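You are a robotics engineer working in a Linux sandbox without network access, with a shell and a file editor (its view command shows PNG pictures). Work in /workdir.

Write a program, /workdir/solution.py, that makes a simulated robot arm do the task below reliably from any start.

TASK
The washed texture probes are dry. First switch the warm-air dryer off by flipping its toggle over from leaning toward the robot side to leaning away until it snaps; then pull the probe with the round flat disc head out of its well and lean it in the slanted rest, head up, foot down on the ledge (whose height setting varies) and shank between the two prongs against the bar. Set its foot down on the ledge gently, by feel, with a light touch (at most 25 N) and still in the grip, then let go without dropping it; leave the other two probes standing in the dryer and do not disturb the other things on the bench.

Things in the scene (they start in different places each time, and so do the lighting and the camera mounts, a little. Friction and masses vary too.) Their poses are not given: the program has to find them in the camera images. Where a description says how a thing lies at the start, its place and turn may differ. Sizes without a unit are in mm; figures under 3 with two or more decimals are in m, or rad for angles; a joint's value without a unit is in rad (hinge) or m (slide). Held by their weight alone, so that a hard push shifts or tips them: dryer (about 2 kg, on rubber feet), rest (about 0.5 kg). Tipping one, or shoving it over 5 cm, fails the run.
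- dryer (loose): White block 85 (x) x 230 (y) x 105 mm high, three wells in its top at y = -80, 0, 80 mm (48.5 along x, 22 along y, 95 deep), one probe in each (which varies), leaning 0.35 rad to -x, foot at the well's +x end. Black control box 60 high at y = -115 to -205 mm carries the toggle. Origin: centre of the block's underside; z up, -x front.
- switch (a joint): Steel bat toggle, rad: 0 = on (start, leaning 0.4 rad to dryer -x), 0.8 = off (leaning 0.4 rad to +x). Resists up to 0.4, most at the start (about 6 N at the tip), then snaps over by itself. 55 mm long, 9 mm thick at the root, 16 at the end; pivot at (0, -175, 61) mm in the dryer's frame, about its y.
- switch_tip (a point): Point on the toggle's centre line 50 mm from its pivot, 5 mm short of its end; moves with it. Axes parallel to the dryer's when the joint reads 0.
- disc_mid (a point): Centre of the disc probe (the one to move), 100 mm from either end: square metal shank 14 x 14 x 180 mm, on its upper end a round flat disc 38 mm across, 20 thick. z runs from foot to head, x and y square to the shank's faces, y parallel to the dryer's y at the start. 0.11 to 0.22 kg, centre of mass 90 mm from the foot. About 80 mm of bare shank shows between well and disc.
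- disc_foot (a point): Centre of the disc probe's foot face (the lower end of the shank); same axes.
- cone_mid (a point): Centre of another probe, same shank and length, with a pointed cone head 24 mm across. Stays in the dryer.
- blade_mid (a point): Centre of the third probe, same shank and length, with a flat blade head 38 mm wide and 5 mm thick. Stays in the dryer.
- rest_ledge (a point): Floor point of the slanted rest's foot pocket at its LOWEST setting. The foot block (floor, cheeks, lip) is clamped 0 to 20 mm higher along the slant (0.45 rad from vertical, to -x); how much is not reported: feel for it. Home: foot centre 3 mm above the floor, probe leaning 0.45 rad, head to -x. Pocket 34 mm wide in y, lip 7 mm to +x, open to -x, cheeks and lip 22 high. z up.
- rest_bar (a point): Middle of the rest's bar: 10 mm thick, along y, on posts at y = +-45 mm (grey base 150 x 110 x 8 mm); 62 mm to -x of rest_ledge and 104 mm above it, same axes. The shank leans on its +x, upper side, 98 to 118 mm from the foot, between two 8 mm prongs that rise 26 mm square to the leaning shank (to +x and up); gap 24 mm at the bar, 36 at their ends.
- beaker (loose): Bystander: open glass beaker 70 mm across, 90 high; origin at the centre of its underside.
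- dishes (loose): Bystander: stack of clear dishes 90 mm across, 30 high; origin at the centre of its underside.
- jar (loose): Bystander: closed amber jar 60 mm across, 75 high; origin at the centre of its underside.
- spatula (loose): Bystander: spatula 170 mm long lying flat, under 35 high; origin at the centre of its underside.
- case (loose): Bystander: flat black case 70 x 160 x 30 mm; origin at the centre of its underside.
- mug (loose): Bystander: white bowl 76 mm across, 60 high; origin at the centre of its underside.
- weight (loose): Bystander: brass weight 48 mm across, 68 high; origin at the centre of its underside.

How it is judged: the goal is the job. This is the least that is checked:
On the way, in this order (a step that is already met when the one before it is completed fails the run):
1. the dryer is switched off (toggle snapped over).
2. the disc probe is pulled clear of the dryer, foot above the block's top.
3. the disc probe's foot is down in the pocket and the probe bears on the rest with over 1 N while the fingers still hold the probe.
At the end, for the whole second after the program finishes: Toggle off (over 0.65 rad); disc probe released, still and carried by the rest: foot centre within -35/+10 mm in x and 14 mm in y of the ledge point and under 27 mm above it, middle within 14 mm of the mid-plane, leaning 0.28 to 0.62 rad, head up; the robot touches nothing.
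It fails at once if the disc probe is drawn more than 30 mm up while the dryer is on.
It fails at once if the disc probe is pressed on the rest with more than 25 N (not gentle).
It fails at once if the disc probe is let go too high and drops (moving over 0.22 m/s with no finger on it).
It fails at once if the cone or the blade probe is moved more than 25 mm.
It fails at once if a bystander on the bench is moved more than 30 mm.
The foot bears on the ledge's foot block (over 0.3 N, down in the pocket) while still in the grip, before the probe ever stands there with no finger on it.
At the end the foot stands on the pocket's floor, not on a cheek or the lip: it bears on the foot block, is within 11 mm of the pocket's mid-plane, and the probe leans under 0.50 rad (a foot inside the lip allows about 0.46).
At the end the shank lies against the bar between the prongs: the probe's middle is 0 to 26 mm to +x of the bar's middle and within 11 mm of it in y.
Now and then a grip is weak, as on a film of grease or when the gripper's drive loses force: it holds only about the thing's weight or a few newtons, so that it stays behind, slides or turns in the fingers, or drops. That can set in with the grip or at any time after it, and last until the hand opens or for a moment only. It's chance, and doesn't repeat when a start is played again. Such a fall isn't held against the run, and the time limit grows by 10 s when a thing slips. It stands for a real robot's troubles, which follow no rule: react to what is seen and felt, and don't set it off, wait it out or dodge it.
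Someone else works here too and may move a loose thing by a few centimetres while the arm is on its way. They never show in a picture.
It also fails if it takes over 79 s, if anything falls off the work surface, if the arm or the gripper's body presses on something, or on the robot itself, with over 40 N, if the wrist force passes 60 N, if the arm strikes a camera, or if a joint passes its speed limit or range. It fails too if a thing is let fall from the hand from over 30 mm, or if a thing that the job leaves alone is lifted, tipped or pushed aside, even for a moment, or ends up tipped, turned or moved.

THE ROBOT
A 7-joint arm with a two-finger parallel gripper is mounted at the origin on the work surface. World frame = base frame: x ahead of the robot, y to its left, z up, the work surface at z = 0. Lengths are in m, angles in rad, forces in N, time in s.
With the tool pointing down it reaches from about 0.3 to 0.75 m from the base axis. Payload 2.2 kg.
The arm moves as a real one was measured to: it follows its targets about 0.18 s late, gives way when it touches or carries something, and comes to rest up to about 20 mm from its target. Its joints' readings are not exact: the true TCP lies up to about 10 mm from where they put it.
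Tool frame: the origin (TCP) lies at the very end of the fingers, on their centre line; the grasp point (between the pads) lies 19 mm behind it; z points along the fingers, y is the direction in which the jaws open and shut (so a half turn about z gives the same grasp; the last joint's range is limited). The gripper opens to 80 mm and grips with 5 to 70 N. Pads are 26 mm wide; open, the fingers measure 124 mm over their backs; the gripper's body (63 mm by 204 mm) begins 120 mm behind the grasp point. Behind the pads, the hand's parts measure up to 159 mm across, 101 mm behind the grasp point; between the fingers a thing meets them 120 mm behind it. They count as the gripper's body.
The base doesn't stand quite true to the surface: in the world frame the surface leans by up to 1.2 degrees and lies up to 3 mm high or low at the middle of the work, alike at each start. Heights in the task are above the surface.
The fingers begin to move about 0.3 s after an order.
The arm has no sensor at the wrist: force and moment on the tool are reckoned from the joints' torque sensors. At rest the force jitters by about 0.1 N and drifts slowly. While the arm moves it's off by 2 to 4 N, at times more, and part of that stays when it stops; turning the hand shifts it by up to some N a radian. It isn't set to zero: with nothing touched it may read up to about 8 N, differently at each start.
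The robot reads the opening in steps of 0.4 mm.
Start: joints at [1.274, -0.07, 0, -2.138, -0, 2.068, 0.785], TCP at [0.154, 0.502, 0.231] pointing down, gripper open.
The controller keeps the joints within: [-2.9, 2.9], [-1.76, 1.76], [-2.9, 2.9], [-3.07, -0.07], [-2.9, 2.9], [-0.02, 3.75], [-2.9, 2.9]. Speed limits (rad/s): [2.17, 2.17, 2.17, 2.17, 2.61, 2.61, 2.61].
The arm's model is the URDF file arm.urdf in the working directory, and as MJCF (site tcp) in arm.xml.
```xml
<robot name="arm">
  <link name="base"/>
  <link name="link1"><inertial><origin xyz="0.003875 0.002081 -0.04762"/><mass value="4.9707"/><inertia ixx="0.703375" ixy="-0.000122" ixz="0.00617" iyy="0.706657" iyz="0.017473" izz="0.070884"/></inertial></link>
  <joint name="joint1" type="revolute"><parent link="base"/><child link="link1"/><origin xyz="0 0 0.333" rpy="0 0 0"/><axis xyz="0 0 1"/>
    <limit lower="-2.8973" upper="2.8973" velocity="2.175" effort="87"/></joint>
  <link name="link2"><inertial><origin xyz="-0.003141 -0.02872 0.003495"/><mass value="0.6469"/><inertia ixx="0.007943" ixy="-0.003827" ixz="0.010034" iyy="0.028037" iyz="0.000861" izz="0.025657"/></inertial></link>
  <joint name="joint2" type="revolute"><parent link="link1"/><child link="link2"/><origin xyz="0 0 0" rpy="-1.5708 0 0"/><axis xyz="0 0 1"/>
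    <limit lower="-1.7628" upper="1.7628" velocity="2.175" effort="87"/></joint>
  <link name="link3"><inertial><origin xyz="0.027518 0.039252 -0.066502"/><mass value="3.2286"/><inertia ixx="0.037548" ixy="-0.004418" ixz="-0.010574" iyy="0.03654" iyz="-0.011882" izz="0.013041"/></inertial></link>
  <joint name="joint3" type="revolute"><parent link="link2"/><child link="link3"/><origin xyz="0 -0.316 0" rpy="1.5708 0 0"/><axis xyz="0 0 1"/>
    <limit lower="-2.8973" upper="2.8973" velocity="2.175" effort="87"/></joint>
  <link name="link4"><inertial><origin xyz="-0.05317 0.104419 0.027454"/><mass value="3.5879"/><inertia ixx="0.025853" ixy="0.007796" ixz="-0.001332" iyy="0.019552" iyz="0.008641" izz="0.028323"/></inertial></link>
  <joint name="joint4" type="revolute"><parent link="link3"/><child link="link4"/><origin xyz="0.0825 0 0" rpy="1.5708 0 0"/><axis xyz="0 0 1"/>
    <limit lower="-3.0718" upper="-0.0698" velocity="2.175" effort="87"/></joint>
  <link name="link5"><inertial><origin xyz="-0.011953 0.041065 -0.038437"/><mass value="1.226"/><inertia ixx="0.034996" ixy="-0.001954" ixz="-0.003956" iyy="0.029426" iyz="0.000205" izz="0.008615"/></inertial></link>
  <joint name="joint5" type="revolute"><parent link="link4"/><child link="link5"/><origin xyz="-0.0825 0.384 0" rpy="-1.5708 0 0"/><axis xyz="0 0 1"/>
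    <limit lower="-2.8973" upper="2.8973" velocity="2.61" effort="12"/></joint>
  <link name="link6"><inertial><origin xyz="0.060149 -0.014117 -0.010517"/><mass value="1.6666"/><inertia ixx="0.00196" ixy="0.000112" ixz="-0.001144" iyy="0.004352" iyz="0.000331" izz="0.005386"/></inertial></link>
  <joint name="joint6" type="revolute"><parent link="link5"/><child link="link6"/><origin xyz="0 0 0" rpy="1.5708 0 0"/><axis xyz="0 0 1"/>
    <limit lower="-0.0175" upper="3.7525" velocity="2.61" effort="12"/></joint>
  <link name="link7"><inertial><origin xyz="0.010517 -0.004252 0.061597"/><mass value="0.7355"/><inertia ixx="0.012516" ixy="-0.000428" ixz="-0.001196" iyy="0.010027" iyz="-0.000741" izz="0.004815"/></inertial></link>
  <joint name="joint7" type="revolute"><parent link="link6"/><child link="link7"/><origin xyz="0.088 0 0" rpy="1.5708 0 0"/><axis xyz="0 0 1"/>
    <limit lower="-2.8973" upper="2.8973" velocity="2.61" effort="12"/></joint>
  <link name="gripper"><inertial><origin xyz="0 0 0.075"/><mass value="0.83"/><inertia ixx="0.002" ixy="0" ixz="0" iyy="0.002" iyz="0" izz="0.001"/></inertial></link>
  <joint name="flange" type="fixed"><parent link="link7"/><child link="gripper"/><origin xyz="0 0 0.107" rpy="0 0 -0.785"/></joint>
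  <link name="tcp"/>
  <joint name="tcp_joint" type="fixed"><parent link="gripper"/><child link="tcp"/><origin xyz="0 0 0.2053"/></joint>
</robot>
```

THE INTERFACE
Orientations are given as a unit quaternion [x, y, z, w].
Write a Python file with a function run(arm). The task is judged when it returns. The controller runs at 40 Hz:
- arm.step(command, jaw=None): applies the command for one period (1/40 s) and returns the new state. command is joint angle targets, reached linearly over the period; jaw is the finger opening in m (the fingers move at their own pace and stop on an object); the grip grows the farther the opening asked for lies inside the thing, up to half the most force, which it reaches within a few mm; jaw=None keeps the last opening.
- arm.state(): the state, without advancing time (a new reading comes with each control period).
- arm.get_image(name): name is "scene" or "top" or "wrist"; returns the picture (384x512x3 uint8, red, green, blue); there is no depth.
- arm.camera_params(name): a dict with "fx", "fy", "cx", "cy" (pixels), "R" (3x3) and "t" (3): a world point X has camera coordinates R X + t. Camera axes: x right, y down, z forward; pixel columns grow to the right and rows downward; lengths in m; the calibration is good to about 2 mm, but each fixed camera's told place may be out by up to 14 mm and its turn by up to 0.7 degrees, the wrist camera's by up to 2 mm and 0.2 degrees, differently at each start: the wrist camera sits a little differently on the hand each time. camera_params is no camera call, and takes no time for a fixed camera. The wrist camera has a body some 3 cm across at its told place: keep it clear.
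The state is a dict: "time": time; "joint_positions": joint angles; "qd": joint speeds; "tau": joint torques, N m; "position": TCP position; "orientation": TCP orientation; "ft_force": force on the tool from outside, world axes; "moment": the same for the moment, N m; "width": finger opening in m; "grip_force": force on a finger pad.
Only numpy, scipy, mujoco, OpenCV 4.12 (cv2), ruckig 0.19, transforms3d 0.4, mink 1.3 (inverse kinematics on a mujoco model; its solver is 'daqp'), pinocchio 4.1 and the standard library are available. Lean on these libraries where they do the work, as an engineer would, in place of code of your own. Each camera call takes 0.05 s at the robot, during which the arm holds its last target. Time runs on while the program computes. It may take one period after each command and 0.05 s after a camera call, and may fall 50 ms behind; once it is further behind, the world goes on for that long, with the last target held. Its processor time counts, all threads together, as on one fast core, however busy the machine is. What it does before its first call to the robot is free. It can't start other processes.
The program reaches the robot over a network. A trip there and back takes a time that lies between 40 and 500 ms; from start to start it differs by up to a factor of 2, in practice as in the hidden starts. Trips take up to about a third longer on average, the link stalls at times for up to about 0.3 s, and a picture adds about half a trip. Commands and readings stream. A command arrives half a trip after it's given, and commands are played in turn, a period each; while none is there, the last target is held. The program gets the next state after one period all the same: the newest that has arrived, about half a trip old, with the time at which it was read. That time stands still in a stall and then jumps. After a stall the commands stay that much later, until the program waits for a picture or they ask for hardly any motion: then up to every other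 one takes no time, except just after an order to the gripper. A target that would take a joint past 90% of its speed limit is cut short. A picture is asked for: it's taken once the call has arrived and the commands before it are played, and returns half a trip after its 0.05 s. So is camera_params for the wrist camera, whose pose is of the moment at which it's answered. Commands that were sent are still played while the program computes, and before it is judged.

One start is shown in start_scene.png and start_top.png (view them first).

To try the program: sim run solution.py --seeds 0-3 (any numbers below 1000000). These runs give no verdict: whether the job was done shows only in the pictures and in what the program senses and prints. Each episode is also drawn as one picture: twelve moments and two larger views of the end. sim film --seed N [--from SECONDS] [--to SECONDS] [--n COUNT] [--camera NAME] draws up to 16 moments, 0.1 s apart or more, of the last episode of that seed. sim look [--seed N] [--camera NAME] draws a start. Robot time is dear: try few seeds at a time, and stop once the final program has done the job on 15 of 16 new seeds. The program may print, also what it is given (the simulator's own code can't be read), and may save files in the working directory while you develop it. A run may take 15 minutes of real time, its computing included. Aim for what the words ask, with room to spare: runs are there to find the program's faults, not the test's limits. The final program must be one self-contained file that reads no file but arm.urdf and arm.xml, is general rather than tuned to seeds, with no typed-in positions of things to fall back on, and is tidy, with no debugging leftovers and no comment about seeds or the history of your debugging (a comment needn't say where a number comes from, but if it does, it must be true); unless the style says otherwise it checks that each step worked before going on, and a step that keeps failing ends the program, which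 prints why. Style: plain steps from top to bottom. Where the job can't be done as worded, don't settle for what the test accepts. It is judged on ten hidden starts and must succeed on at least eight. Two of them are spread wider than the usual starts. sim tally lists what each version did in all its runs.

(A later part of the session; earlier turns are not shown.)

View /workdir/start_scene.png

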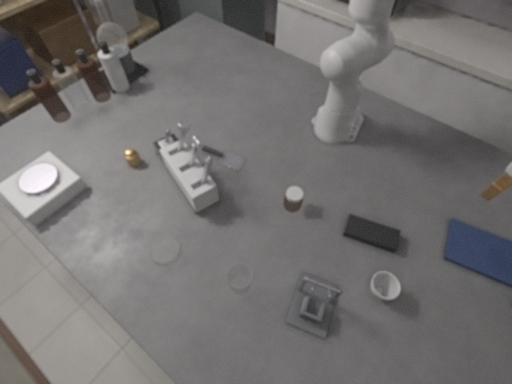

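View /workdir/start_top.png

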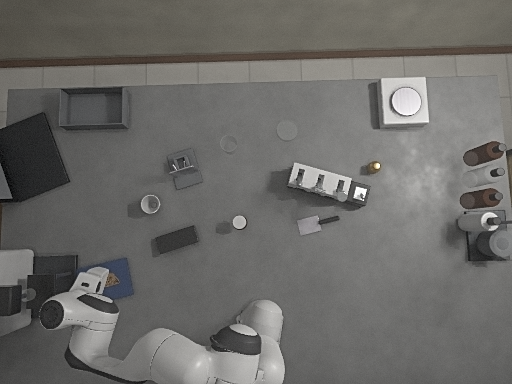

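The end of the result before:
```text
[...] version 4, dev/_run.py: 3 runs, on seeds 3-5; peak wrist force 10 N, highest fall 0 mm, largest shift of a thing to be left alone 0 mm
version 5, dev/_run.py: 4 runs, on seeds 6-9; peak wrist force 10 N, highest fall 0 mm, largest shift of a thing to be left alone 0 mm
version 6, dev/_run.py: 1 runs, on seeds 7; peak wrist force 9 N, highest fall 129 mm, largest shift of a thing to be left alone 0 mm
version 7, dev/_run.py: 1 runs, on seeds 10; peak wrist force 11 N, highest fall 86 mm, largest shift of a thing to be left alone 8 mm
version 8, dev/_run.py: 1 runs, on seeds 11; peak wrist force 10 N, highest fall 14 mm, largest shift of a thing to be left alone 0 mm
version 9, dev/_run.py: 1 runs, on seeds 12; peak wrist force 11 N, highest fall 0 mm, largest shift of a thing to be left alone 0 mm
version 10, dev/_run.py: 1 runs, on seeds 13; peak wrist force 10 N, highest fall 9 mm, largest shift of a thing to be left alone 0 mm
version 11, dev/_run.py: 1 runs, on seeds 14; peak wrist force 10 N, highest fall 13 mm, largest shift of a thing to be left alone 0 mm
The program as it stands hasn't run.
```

```bash
cd /workdir && cat dev/t10.py dev/load.py dev/wrap.py dev/drop.py; cat dev/runs/f_12.txt dev/runs/c_6-9.txt | head -170
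```

```bash
cd /workdir && python3 dev/t10.py c_6 c_7 c_8 c_9 e_10 e_11 f_12 f_13 f_14 2>&1 | tail -80
```

```text
from load import *
for n in sys.argv[1:]:
    r,pics,get,(log,_,fits)=views(n)
    print(n,'rest',[(k,round(q,2)) for k,_,T,E,q in fits if len(E)==len(REST)]);print('   dryer min',min(q for k,_,T,E,q in fits if len(E)==len(DRYER)).round(2),'rest xy',np.array([T[:2,3]*1e3 for k,_,T,E,q in fits if len(E)==len(REST)]).round(1).tolist())
import sys;sys.path.insert(0,'dev');sys.path.insert(0,'.')
import pickle,os
if os.path.exists('solution.py'): from solution import *
else: from p1 import *
np.set_printoptions(precision=2,suppress=True,linewidth=220)
class Replay:
    def __init__(s,pics): s.pics=pics;s.p=[p for p in pics if p[1]=='wrist'][0]
    def camera_params(s,n): return [p for p in s.pics if p[1]==n][0][3]
    def state(s): return s.p[4]
    def get_image(s,n): return s.p[2]
def views(name):
    d=pickle.load(open(f'dev/runs/{name}.pkl' if name[0]!='e' or '_' in name else f'dev/{name}.pkl','rb'));pics=d[1];a=Replay(pics);r=Robot(a)
    def get(k): a.p=pics[k];return r.look(pics[k][1])
    return r,pics,get,d
def draw(im,view,items,f=4,crop=None):
    out=cv2.resize(np.clip((im[:,:,::-1].astype(float)-30)*1.3,0,255).astype(np.uint8),None,fx=f,fy=f,interpolation=cv2.INTER_CUBIC)
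    for k,(T,E) in enumerate(items):
        _,px,t=view.outline(T,E)
        for a,b in zip(px-t*.9,px+t*.9):
            cv2.line(out,tuple(np.int32(((a+.5)*f-.5)*16).tolist()),tuple(np.int32(((b+.5)*f-.5)*16).tolist()),[(0,0,255),(0,255,0),(255,0,0),(0,255,255)][k%4],1,cv2.LINE_AA,4)
    if crop: x,y,w,h=crop;out=out[y*f:(y+h)*f,x*f:(x+w)*f].copy()
    return out
def grid(I,n,fn):
    I=list(I)+[I[0]*0]*(-len(I)%n);cv2.imwrite(fn,np.vstack([np.hstack(I[i:i+n]) for i in range(0,len(I),n)]))

_run = run
class _Spy:
    def __init__(s, arm): s.arm=arm; s.log=[]; s.pics=[]; s.c={}; s.jaw=None
    def step(s, q, jaw=None):
        st=s.arm.step(q, jaw)
        if st['time']>(78 if 'DROP_AT' in globals() else 88): raise TimeoutError
        s.log.append((np.array(q), st)); return st
    def state(s): return s.arm.state()
    def get_image(s, n):
        import sys
        im=s.arm.get_image(n); f=sys._getframe(2); tag=[]
        while f and f.f_code.co_name!='run' : tag.append(f.f_code.co_name); f=f.f_back
        s.pics.append(('/'.join(tag[::-1]), n, im, s.c.get(n), s.arm.state(), len(s.log))); return im
    def camera_params(s, n):
        c=s.arm.camera_params(n)
        if n not in s.c:
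            s.c[n]=c
            if n=='wrist': s.first=('start',n,None,c,s.arm.state(),0)
        return c
def run(arm):
    import pickle, os, traceback
    spy=_Spy(arm); fits=[]
    global best_fit
    _fit=best_fit
    def best_fit(view, T, edges, *a, **k):
        r=_fit(view, T, edges, *a, **k); fits.append((len(spy.pics), None, r[0], edges, r[1])); return r
    try: _run(spy)
    except BaseException: print(traceback.format_exc())
    name='dev/runs/%s.pkl' % os.urandom(3).hex(); print('SAVED', name)
    pickle.dump((spy.log, [spy.first]+spy.pics, fits), open(name, 'wb'))

_Robot_hold = Robot.hold
_state = dict(n=None)
class _Dropper:
    def __init__(s, arm): s.arm=arm; s.n=None
    def __getattr__(s, k): return getattr(s.arm, k)
    def step(s, q, jaw=None):
        if s.n is None and jaw == JAW_GRIP: s.n = 0
        if s.n is not None:
            s.n += 1
            if s.n == DROP_AT: jaw = DROP_JAW
            if s.n == DROP_AT + DROP_FOR: jaw = JAW_GRIP
        return s.arm.step(q, jaw)
_run0 = run
def run(arm): _run0(_Dropper(arm))
seed 12: ran (32.64 s, 1.5 s of it while the program computed)
  peaks (forces smoothed over 0.04 s; joint_speed as a share of its limit): {'wrist_N': 10.64, 'joint_speed': 0.56}
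  printed:
      0.2 s  dryer near [0.61 0.05], rest near [0.55 0.34]
      2.4 s  the disc probe is in the well at y = -80 mm (lead 0.53)
      9.6 s  the dryer is off (toggle rated 0.60 off, 0.06 on)
     11.7 s  disc at [ 0.4  0.1 -0.4] rating 0.53
     14.3 s  gripped 34.8 mm with 35 N
     16.2 s  held 0.31 0.55 [  0.7   0.2 -21.9] 0.324 [  0.8   0.5 -20.4] 0.017
     16.2 s  the disc now lies 20 mm deep in the fingers, at 0.02 rad
     16.2 s  the probe is clear of the dryer
     19.9 s  held 0.38 0.39 [  1.    0.1 -20.2] -0.016 [  0.6   0.1 -18.4] -0.018
     21.8 s  held 0.39 0.39 [  1.1   0.  -20.3] -0.005 [  0.6   0.  -18.7] -0.001
     24.9 s  felt True
     25.1 s  held 0.52 0.53 [  0.8  -0.1 -20.3] -0.026 [  1.   -0.1 -19.4] -0.032
     25.1 s  foot -1.5 0.5 13.5 shift 0.8
     30.9 s  felt True
     31.1 s  held 0.31 0.40 [  0.6  -0.  -20.5] -0.036 [  0.9   0.1 -20.6] -0.136
     31.1 s  the disc now lies 21 mm deep in the fingers, at -0.14 rad
     31.1 s  stopped: the rest is not to be seen
    SAVED dev/runs/3f9798.pkl
seed 12 drawn, picture: /workdir/pics/film_14_12.png
1 run
seed 6: ran (36.6 s, 1.79 s of it while the program computed)
  peaks (forces smoothed over 0.04 s; joint_speed as a share of its limit): {'wrist_N': 9.82, 'joint_speed': 0.6}
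  printed:
      0.2 s  dryer near [ 0.47 -0.19], rest near [0.49 0.29]
      3.2 s  the disc probe is in the well at y = 0 mm (lead 0.73)
     10.6 s  the dryer is off (toggle seen off 0.56, on 0.05)
     13.1 s  disc at [ 0.5  0.4 -0. ] rating 0.76
     15.8 s  gripped 34.8 mm with 35 N
     18.1 s  held 0.65 0.66 [ -0.3   0.9 -22.4] [ -0.6   1.  -21.8] 0.294
     18.1 s  the probe is clear of the dryer
     22.1 s  held 0.69 0.68 [ -0.2   0.9 -22.5] [ -0.5   1.  -22. ] 0.301
     23.1 s  held 0.67 0.67 [ -0.3   0.9 -22.5] [ -0.5   0.9 -21.9] 0.294
     25.2 s  held 0.71 0.71 [ -0.2   0.9 -22.5] [ -0.5   0.9 -21.9] 0.298
     28.7 s  held 0.68 0.65 [ -0.3   0.9 -22.5] [ -0.6   0.9 -21.9] 0.295
     28.7 s  touched True
     28.7 s  foot -1.9 -0.1 8.2
     32.9 s  held 0.50 0.61 [ -0.1   1.  -22.4] [ -0.9   1.1 -20.5] 0.278
     32.9 s  the probe now lies 21 mm deep in the fingers, at 0.28 rad
     32.9 s  bar True ledge True gap -0.8 y 0.8
     32.9 s  foot 3.3 -1.1 7.9
     32.9 s  the foot bears on the ledge and the shank on the bar
     35.3 s  the probe leans in the rest
    SAVED dev/runs/264489.pkl
seed 7: ran (63.26 s, 4.44 s of it while the program computed)
  peaks (forces smoothed over 0.04 s; joint_speed as a share of its limit): {'wrist_N': 9.37, 'joint_speed': 0.6}
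  printed:
      0.2 s  dryer near [ 0.68 -0.05], rest near [0.55 0.24]
      2.7 s  the disc probe is in the well at y = 80 mm (lead 0.78)
     10.0 s  the dryer is off (toggle seen off 0.49, on 0.05)
     13.0 s  disc at [-0.1  1.3  0.1] rating 0.49
     15.7 s  gripped 34.8 mm with 35 N
     17.8 s  held 0.64 0.64 [ -0.2  -0.  -22.3] [ -1.    0.  -20.5] 0.300
     17.8 s  the probe is clear of the dryer
     20.8 s  held 0.52 0.51 [ -0.1   0.  -22.4] [  0.9  -0.  -23.9] 0.291
     21.7 s  held 0.56 0.55 [ -0.1   0.  -22.4] [  0.9  -0.  -23.9] 0.289
     23.7 s  held 0.56 0.56 [ -0.1  -0.  -22.3] [  1.   -0.1 -23.9] 0.289
     28.0 s  held 0.59 0.58 [ -0.2   0.  -22.3] [ -0.9   0.1 -20.3] 0.297
     28.0 s  touched True
     28.0 s  foot 1.1 0.5 9.5
     32.2 s  held 0.57 0.65 [ -0.1   0.  -22.3] [  0.8   0.  -24. ] 0.257
     32.2 s  bar True ledge True gap 3.3 y 0.5
     32.2 s  foot 12.5 -0.7 13.2
     32.2 s  not seated; lifting the probe to try again
     34.9 s  held 0.63 0.55 [ -0.3  -0.1 -22.2] [ -0.7  -0.  -21.4] 0.283
     36.0 s  held 0.56 0.54 [ -0.3  -0.1 -22.3] [ -0.5  -0.1 -21.5] 0.290
     38.0 s  held 0.51 0.48 [ -0.3  -0.  -22.3] [ -1.    0.  -20.6] 0.292
     41.5 s  held 0.58 0.56 [ -0.3  -0.  -22.3] [  1.   -0.1 -23.7] 0.279
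     41.5 s  touched True
     41.5 s  foot -2.1 0.5 9.3
     45.9 s  held 0.64 0.64 [ -0.3   0.1 -22.2] [  0.8   0.1 -23.9] 0.273
     45.9 s  bar True ledge True gap 2.1 y 0.5
     45.9 s  foot 9.0 -0.9 11.9
     45.9 s  not seated; lifting the probe to try again
     48.6 s  held 0.64 0.61 [ -0.3  -0.  -22.2] [ -0.6  -0.  -21.4] 0.282
     49.8 s  held 0.57 0.54 [ -0.3  -0.  -22.3] [ -1.   -0.  -20.6] 0.292
     51.8 s  held 0.50 0.47 [ -0.2  -0.  -22.3] [ -1.    0.  -20.5] 0.291
     55.7 s  held 0.47 0.59 [  0.1  -0.  -22.4] [  1.3   0.  -23.6] 0.265
     55.7 s  the probe now lies 24 mm deep in the fingers, at 0.27 rad
     55.7 s  touched True
     55.7 s  foot -4.9 0.6 9.2
     59.5 s  held 0.65 0.65 [  1.5  -0.  -23.8] [  0.8  -0.  -23.8] 0.289
     59.5 s  bar True ledge True gap 0.0 y 0.6
     59.5 s  foot 0.1 -1.1 8.7
     59.5 s  the foot bears on the ledge and the shank on the bar
     61.9 s  the probe leans in the rest
    SAVED dev/runs/c06b54.pkl
seed 8: ran (35.71 s, 1.84 s of it while the program computed)
  peaks (forces smoothed over 0.04 s; joint_speed as a share of its limit): {'wrist_N': 9.81, 'joint_speed': 0.59}
  printed:
      0.2 s  dryer near [ 0.55 -0.16], rest near [0.46 0.22]
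      3.3 s  the disc probe is in the well at y = 0 mm (lead 0.79)
     10.6 s  the dryer is off (toggle seen off 0.64, on 0.09)
     13.1 s  disc at [ 0.2  1.1 -0. ] rating 0.44
     15.8 s  gripped 34.8 mm with 35 N
     17.9 s  held 0.54 0.52 [ -0.3  -0.1 -22.2] [  0.9  -0.1 -24.2] 0.352
     17.9 s  the probe is clear of the dryer
     21.4 s  held 0.59 0.62 [  0.   -0.2 -22. ] [ -0.8  -0.1 -20. ] 0.295
     22.4 s  held 0.64 0.66 [  0.   -0.1 -22. ] [ -0.7  -0.1 -20.1] 0.297
     24.3 s  held 0.58 0.60 [  0.   -0.1 -22. ] [ -0.7  -0.  -20. ] 0.297
     28.0 s  held 0.50 0.54 [ -0.1   0.  -22. ] [  0.5   0.  -22.5] 0.284
     28.0 s  touched True
     28.0 s  foot -1.4 -0.3 5.6
     32.0 s  held 0.53 0.56 [ -0.1  -0.1 -21.9] [ -0.7   0.  -19.7] 0.290
     32.0 s  bar True ledge True gap 0.8 y 0.4
     32.0 s  foot 5.5 -0.5 7.5
     32.0 s  the foot bears on the ledge and the shank on the bar
     34.4 s  the probe leans in the rest
    SAVED dev/runs/a16f0c.pkl
seed 9: ran (36.18 s, 1.83 s of it while the program computed)
  peaks (forces smoothed over 0.04 s; joint_speed as a share of its limit): {'wrist_N': 9.23, 'joint_speed': 0.6}
  printed:
      0.2 s  dryer near [ 0.52 -0.07], rest near [0.61 0.27]
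      3.1 s  the disc probe is in the well at y = -80 mm (lead 0.76)
     10.5 s  the dryer is off (toggle seen off 0.47, on 0.08)
     12.7 s  disc at [-0.1 -0.6  0.1] rating 0.52
     15.3 s  gripped 34.8 mm with 35 N
     17.5 s  held 0.57 0.59 [ -0.5   1.2 -21.7] [  0.8   1.2 -24. ] 0.285
     17.5 s  the probe is clear of the dryer
     21.9 s  held 0.52 0.52 [ -0.5   1.3 -21.8] [ -0.6   1.3 -21.7] 0.298
     23.0 s  held 0.57 0.56 [ -0.4   1.3 -21.8] [ -1.    1.4 -20.7] 0.300
     25.0 s  held 0.54 0.54 [ -0.4   1.3 -21.8] [ -0.6   1.3 -21.7] 0.297
     28.4 s  held 0.56 0.53 [ -0.5   1.3 -21.8] [ -0.6   1.3 -21.6] 0.291
     28.4 s  touched True
     28.4 s  foot -1.8 0.7 10.9
     32.5 s  held 0.57 0.56 [ -0.8   1.3 -21.8] [  0.6   1.2 -24.2] 0.282
     32.5 s  bar True ledge True gap 0.5 y 0.4
     32.5 s  foot 5.9 -0.5 12.8
     32.5 s  the foot bears on the ledge and the shank on the bar
     34.8 s  the probe leans in the rest
    SAVED dev/runs/168bd7.pkl
seed 6 drawn, picture: /workdir/pics/film_10_6.png
seed 7 drawn, picture: /workdir/pics/film_10_7.png
seed 8 drawn, picture: /workdir/pics/film_10_8.png
seed 9 drawn, picture: /workdir/pics/film_10_9.png
4 run
```

```text
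c_6 rest [(9, np.float64(0.42)), (10, np.float64(0.42)), (11, np.float64(0.43)), (12, np.float64(0.52)), (13, np.float64(0.45))]
   dryer min 0.78 rest xy [[499.4, 298.1], [499.6, 298.2], [499.7, 298.3], [499.7, 298.0], [499.2, 297.9]]
c_7 rest [(9, np.float64(0.35)), (10, np.float64(0.35)), (11, np.float64(0.36)), (12, np.float64(0.4)), (13, np.float64(0.33)), (14, np.float64(0.3)), (15, np.float64(0.39)), (16, np.float64(0.37)), (17, np.float64(0.4)), (18, np.float64(0.35)), (19, np.float64(0.28)), (20, np.float64(0.37)), (21, np.float64(0.37)), (22, np.float64(0.42)), (23, np.float64(0.33))]
   dryer min 0.81 rest xy [[544.4, 246.2], [544.7, 246.9], [545.3, 246.4], [544.9, 246.3], [545.2, 246.4], [533.6, 246.0], [540.4, 246.3], [541.3, 246.1], [541.4, 245.9], [540.2, 246.0], [530.5, 246.0], [537.4, 246.1], [538.3, 245.9], [538.0, 245.7], [538.3, 245.7]]
c_8 rest [(9, np.float64(0.43)), (10, np.float64(0.44)), (11, np.float64(0.44)), (12, np.float64(0.55)), (13, np.float64(0.53))]
   dryer min 0.75 rest xy [[454.4, 229.5], [454.1, 229.5], [454.1, 229.4], [454.3, 229.3], [454.0, 229.4]]
c_9 rest [(9, np.float64(0.47)), (10, np.float64(0.45)), (11, np.float64(0.48)), (12, np.float64(0.57)), (13, np.float64(0.52))]
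   dryer min 0.72 rest xy [[597.0, 259.0], [597.0, 258.8], [596.7, 259.2], [596.7, 259.2], [596.5, 259.2]]
e_10 rest [(13, np.float64(0.5)), (14, np.float64(0.53)), (15, np.float64(0.61)), (16, np.float64(0.54))]
   dryer min 0.76 rest xy [[599.5, 188.4], [599.4, 188.4], [599.6, 188.1], [599.5, 188.3]]
e_11 rest [(9, np.float64(0.32)), (10, np.float64(0.36)), (11, np.float64(0.39)), (12, np.float64(0.4)), (13, np.float64(0.37)), (14, np.float64(0.37)), (15, np.float64(0.36)), (16, np.float64(0.37)), (17, np.float64(0.45)), (18, np.float64(0.26))]
   dryer min 0.77 rest xy [[569.7, 173.1], [569.7, 172.8], [569.9, 173.1], [569.4, 173.1], [569.0, 172.7], [569.8, 173.2], [569.4, 172.8], [569.8, 173.0], [569.8, 173.1], [574.7, 173.1]]
f_12 rest [(9, np.float64(0.4)), (10, np.float64(0.43)), (11, np.float64(0.34)), (12, np.float64(0.19)), (12, np.float64(0.19))]
   dryer min 0.76 rest xy [[541.3, 330.1], [541.8, 329.8], [541.1, 329.5], [539.1, 327.5], [539.1, 327.5]]
f_13 rest [(11, np.float64(0.3)), (12, np.float64(0.34)), (13, np.float64(0.36)), (14, np.float64(0.4)), (15, np.float64(0.34))]
   dryer min 0.76 rest xy [[489.4, 292.8], [489.3, 292.5], [488.7, 293.3], [488.9, 292.9], [488.6, 293.2]]
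f_14 rest [(9, np.float64(0.39)), (10, np.float64(0.44)), (12, np.float64(0.34)), (13, np.float64(0.37)), (14, np.float64(0.41)), (16, np.float64(0.38)), (17, np.float64(0.45)), (18, np.float64(0.49)), (19, np.float64(0.47))]
   dryer min 0.76 rest xy [[588.4, 248.7], [588.4, 248.6], [588.4, 248.5], [588.0, 248.6], [588.1, 248.4], [587.8, 248.6], [588.1, 248.5], [588.2, 248.4], [588.3, 248.1]]
```

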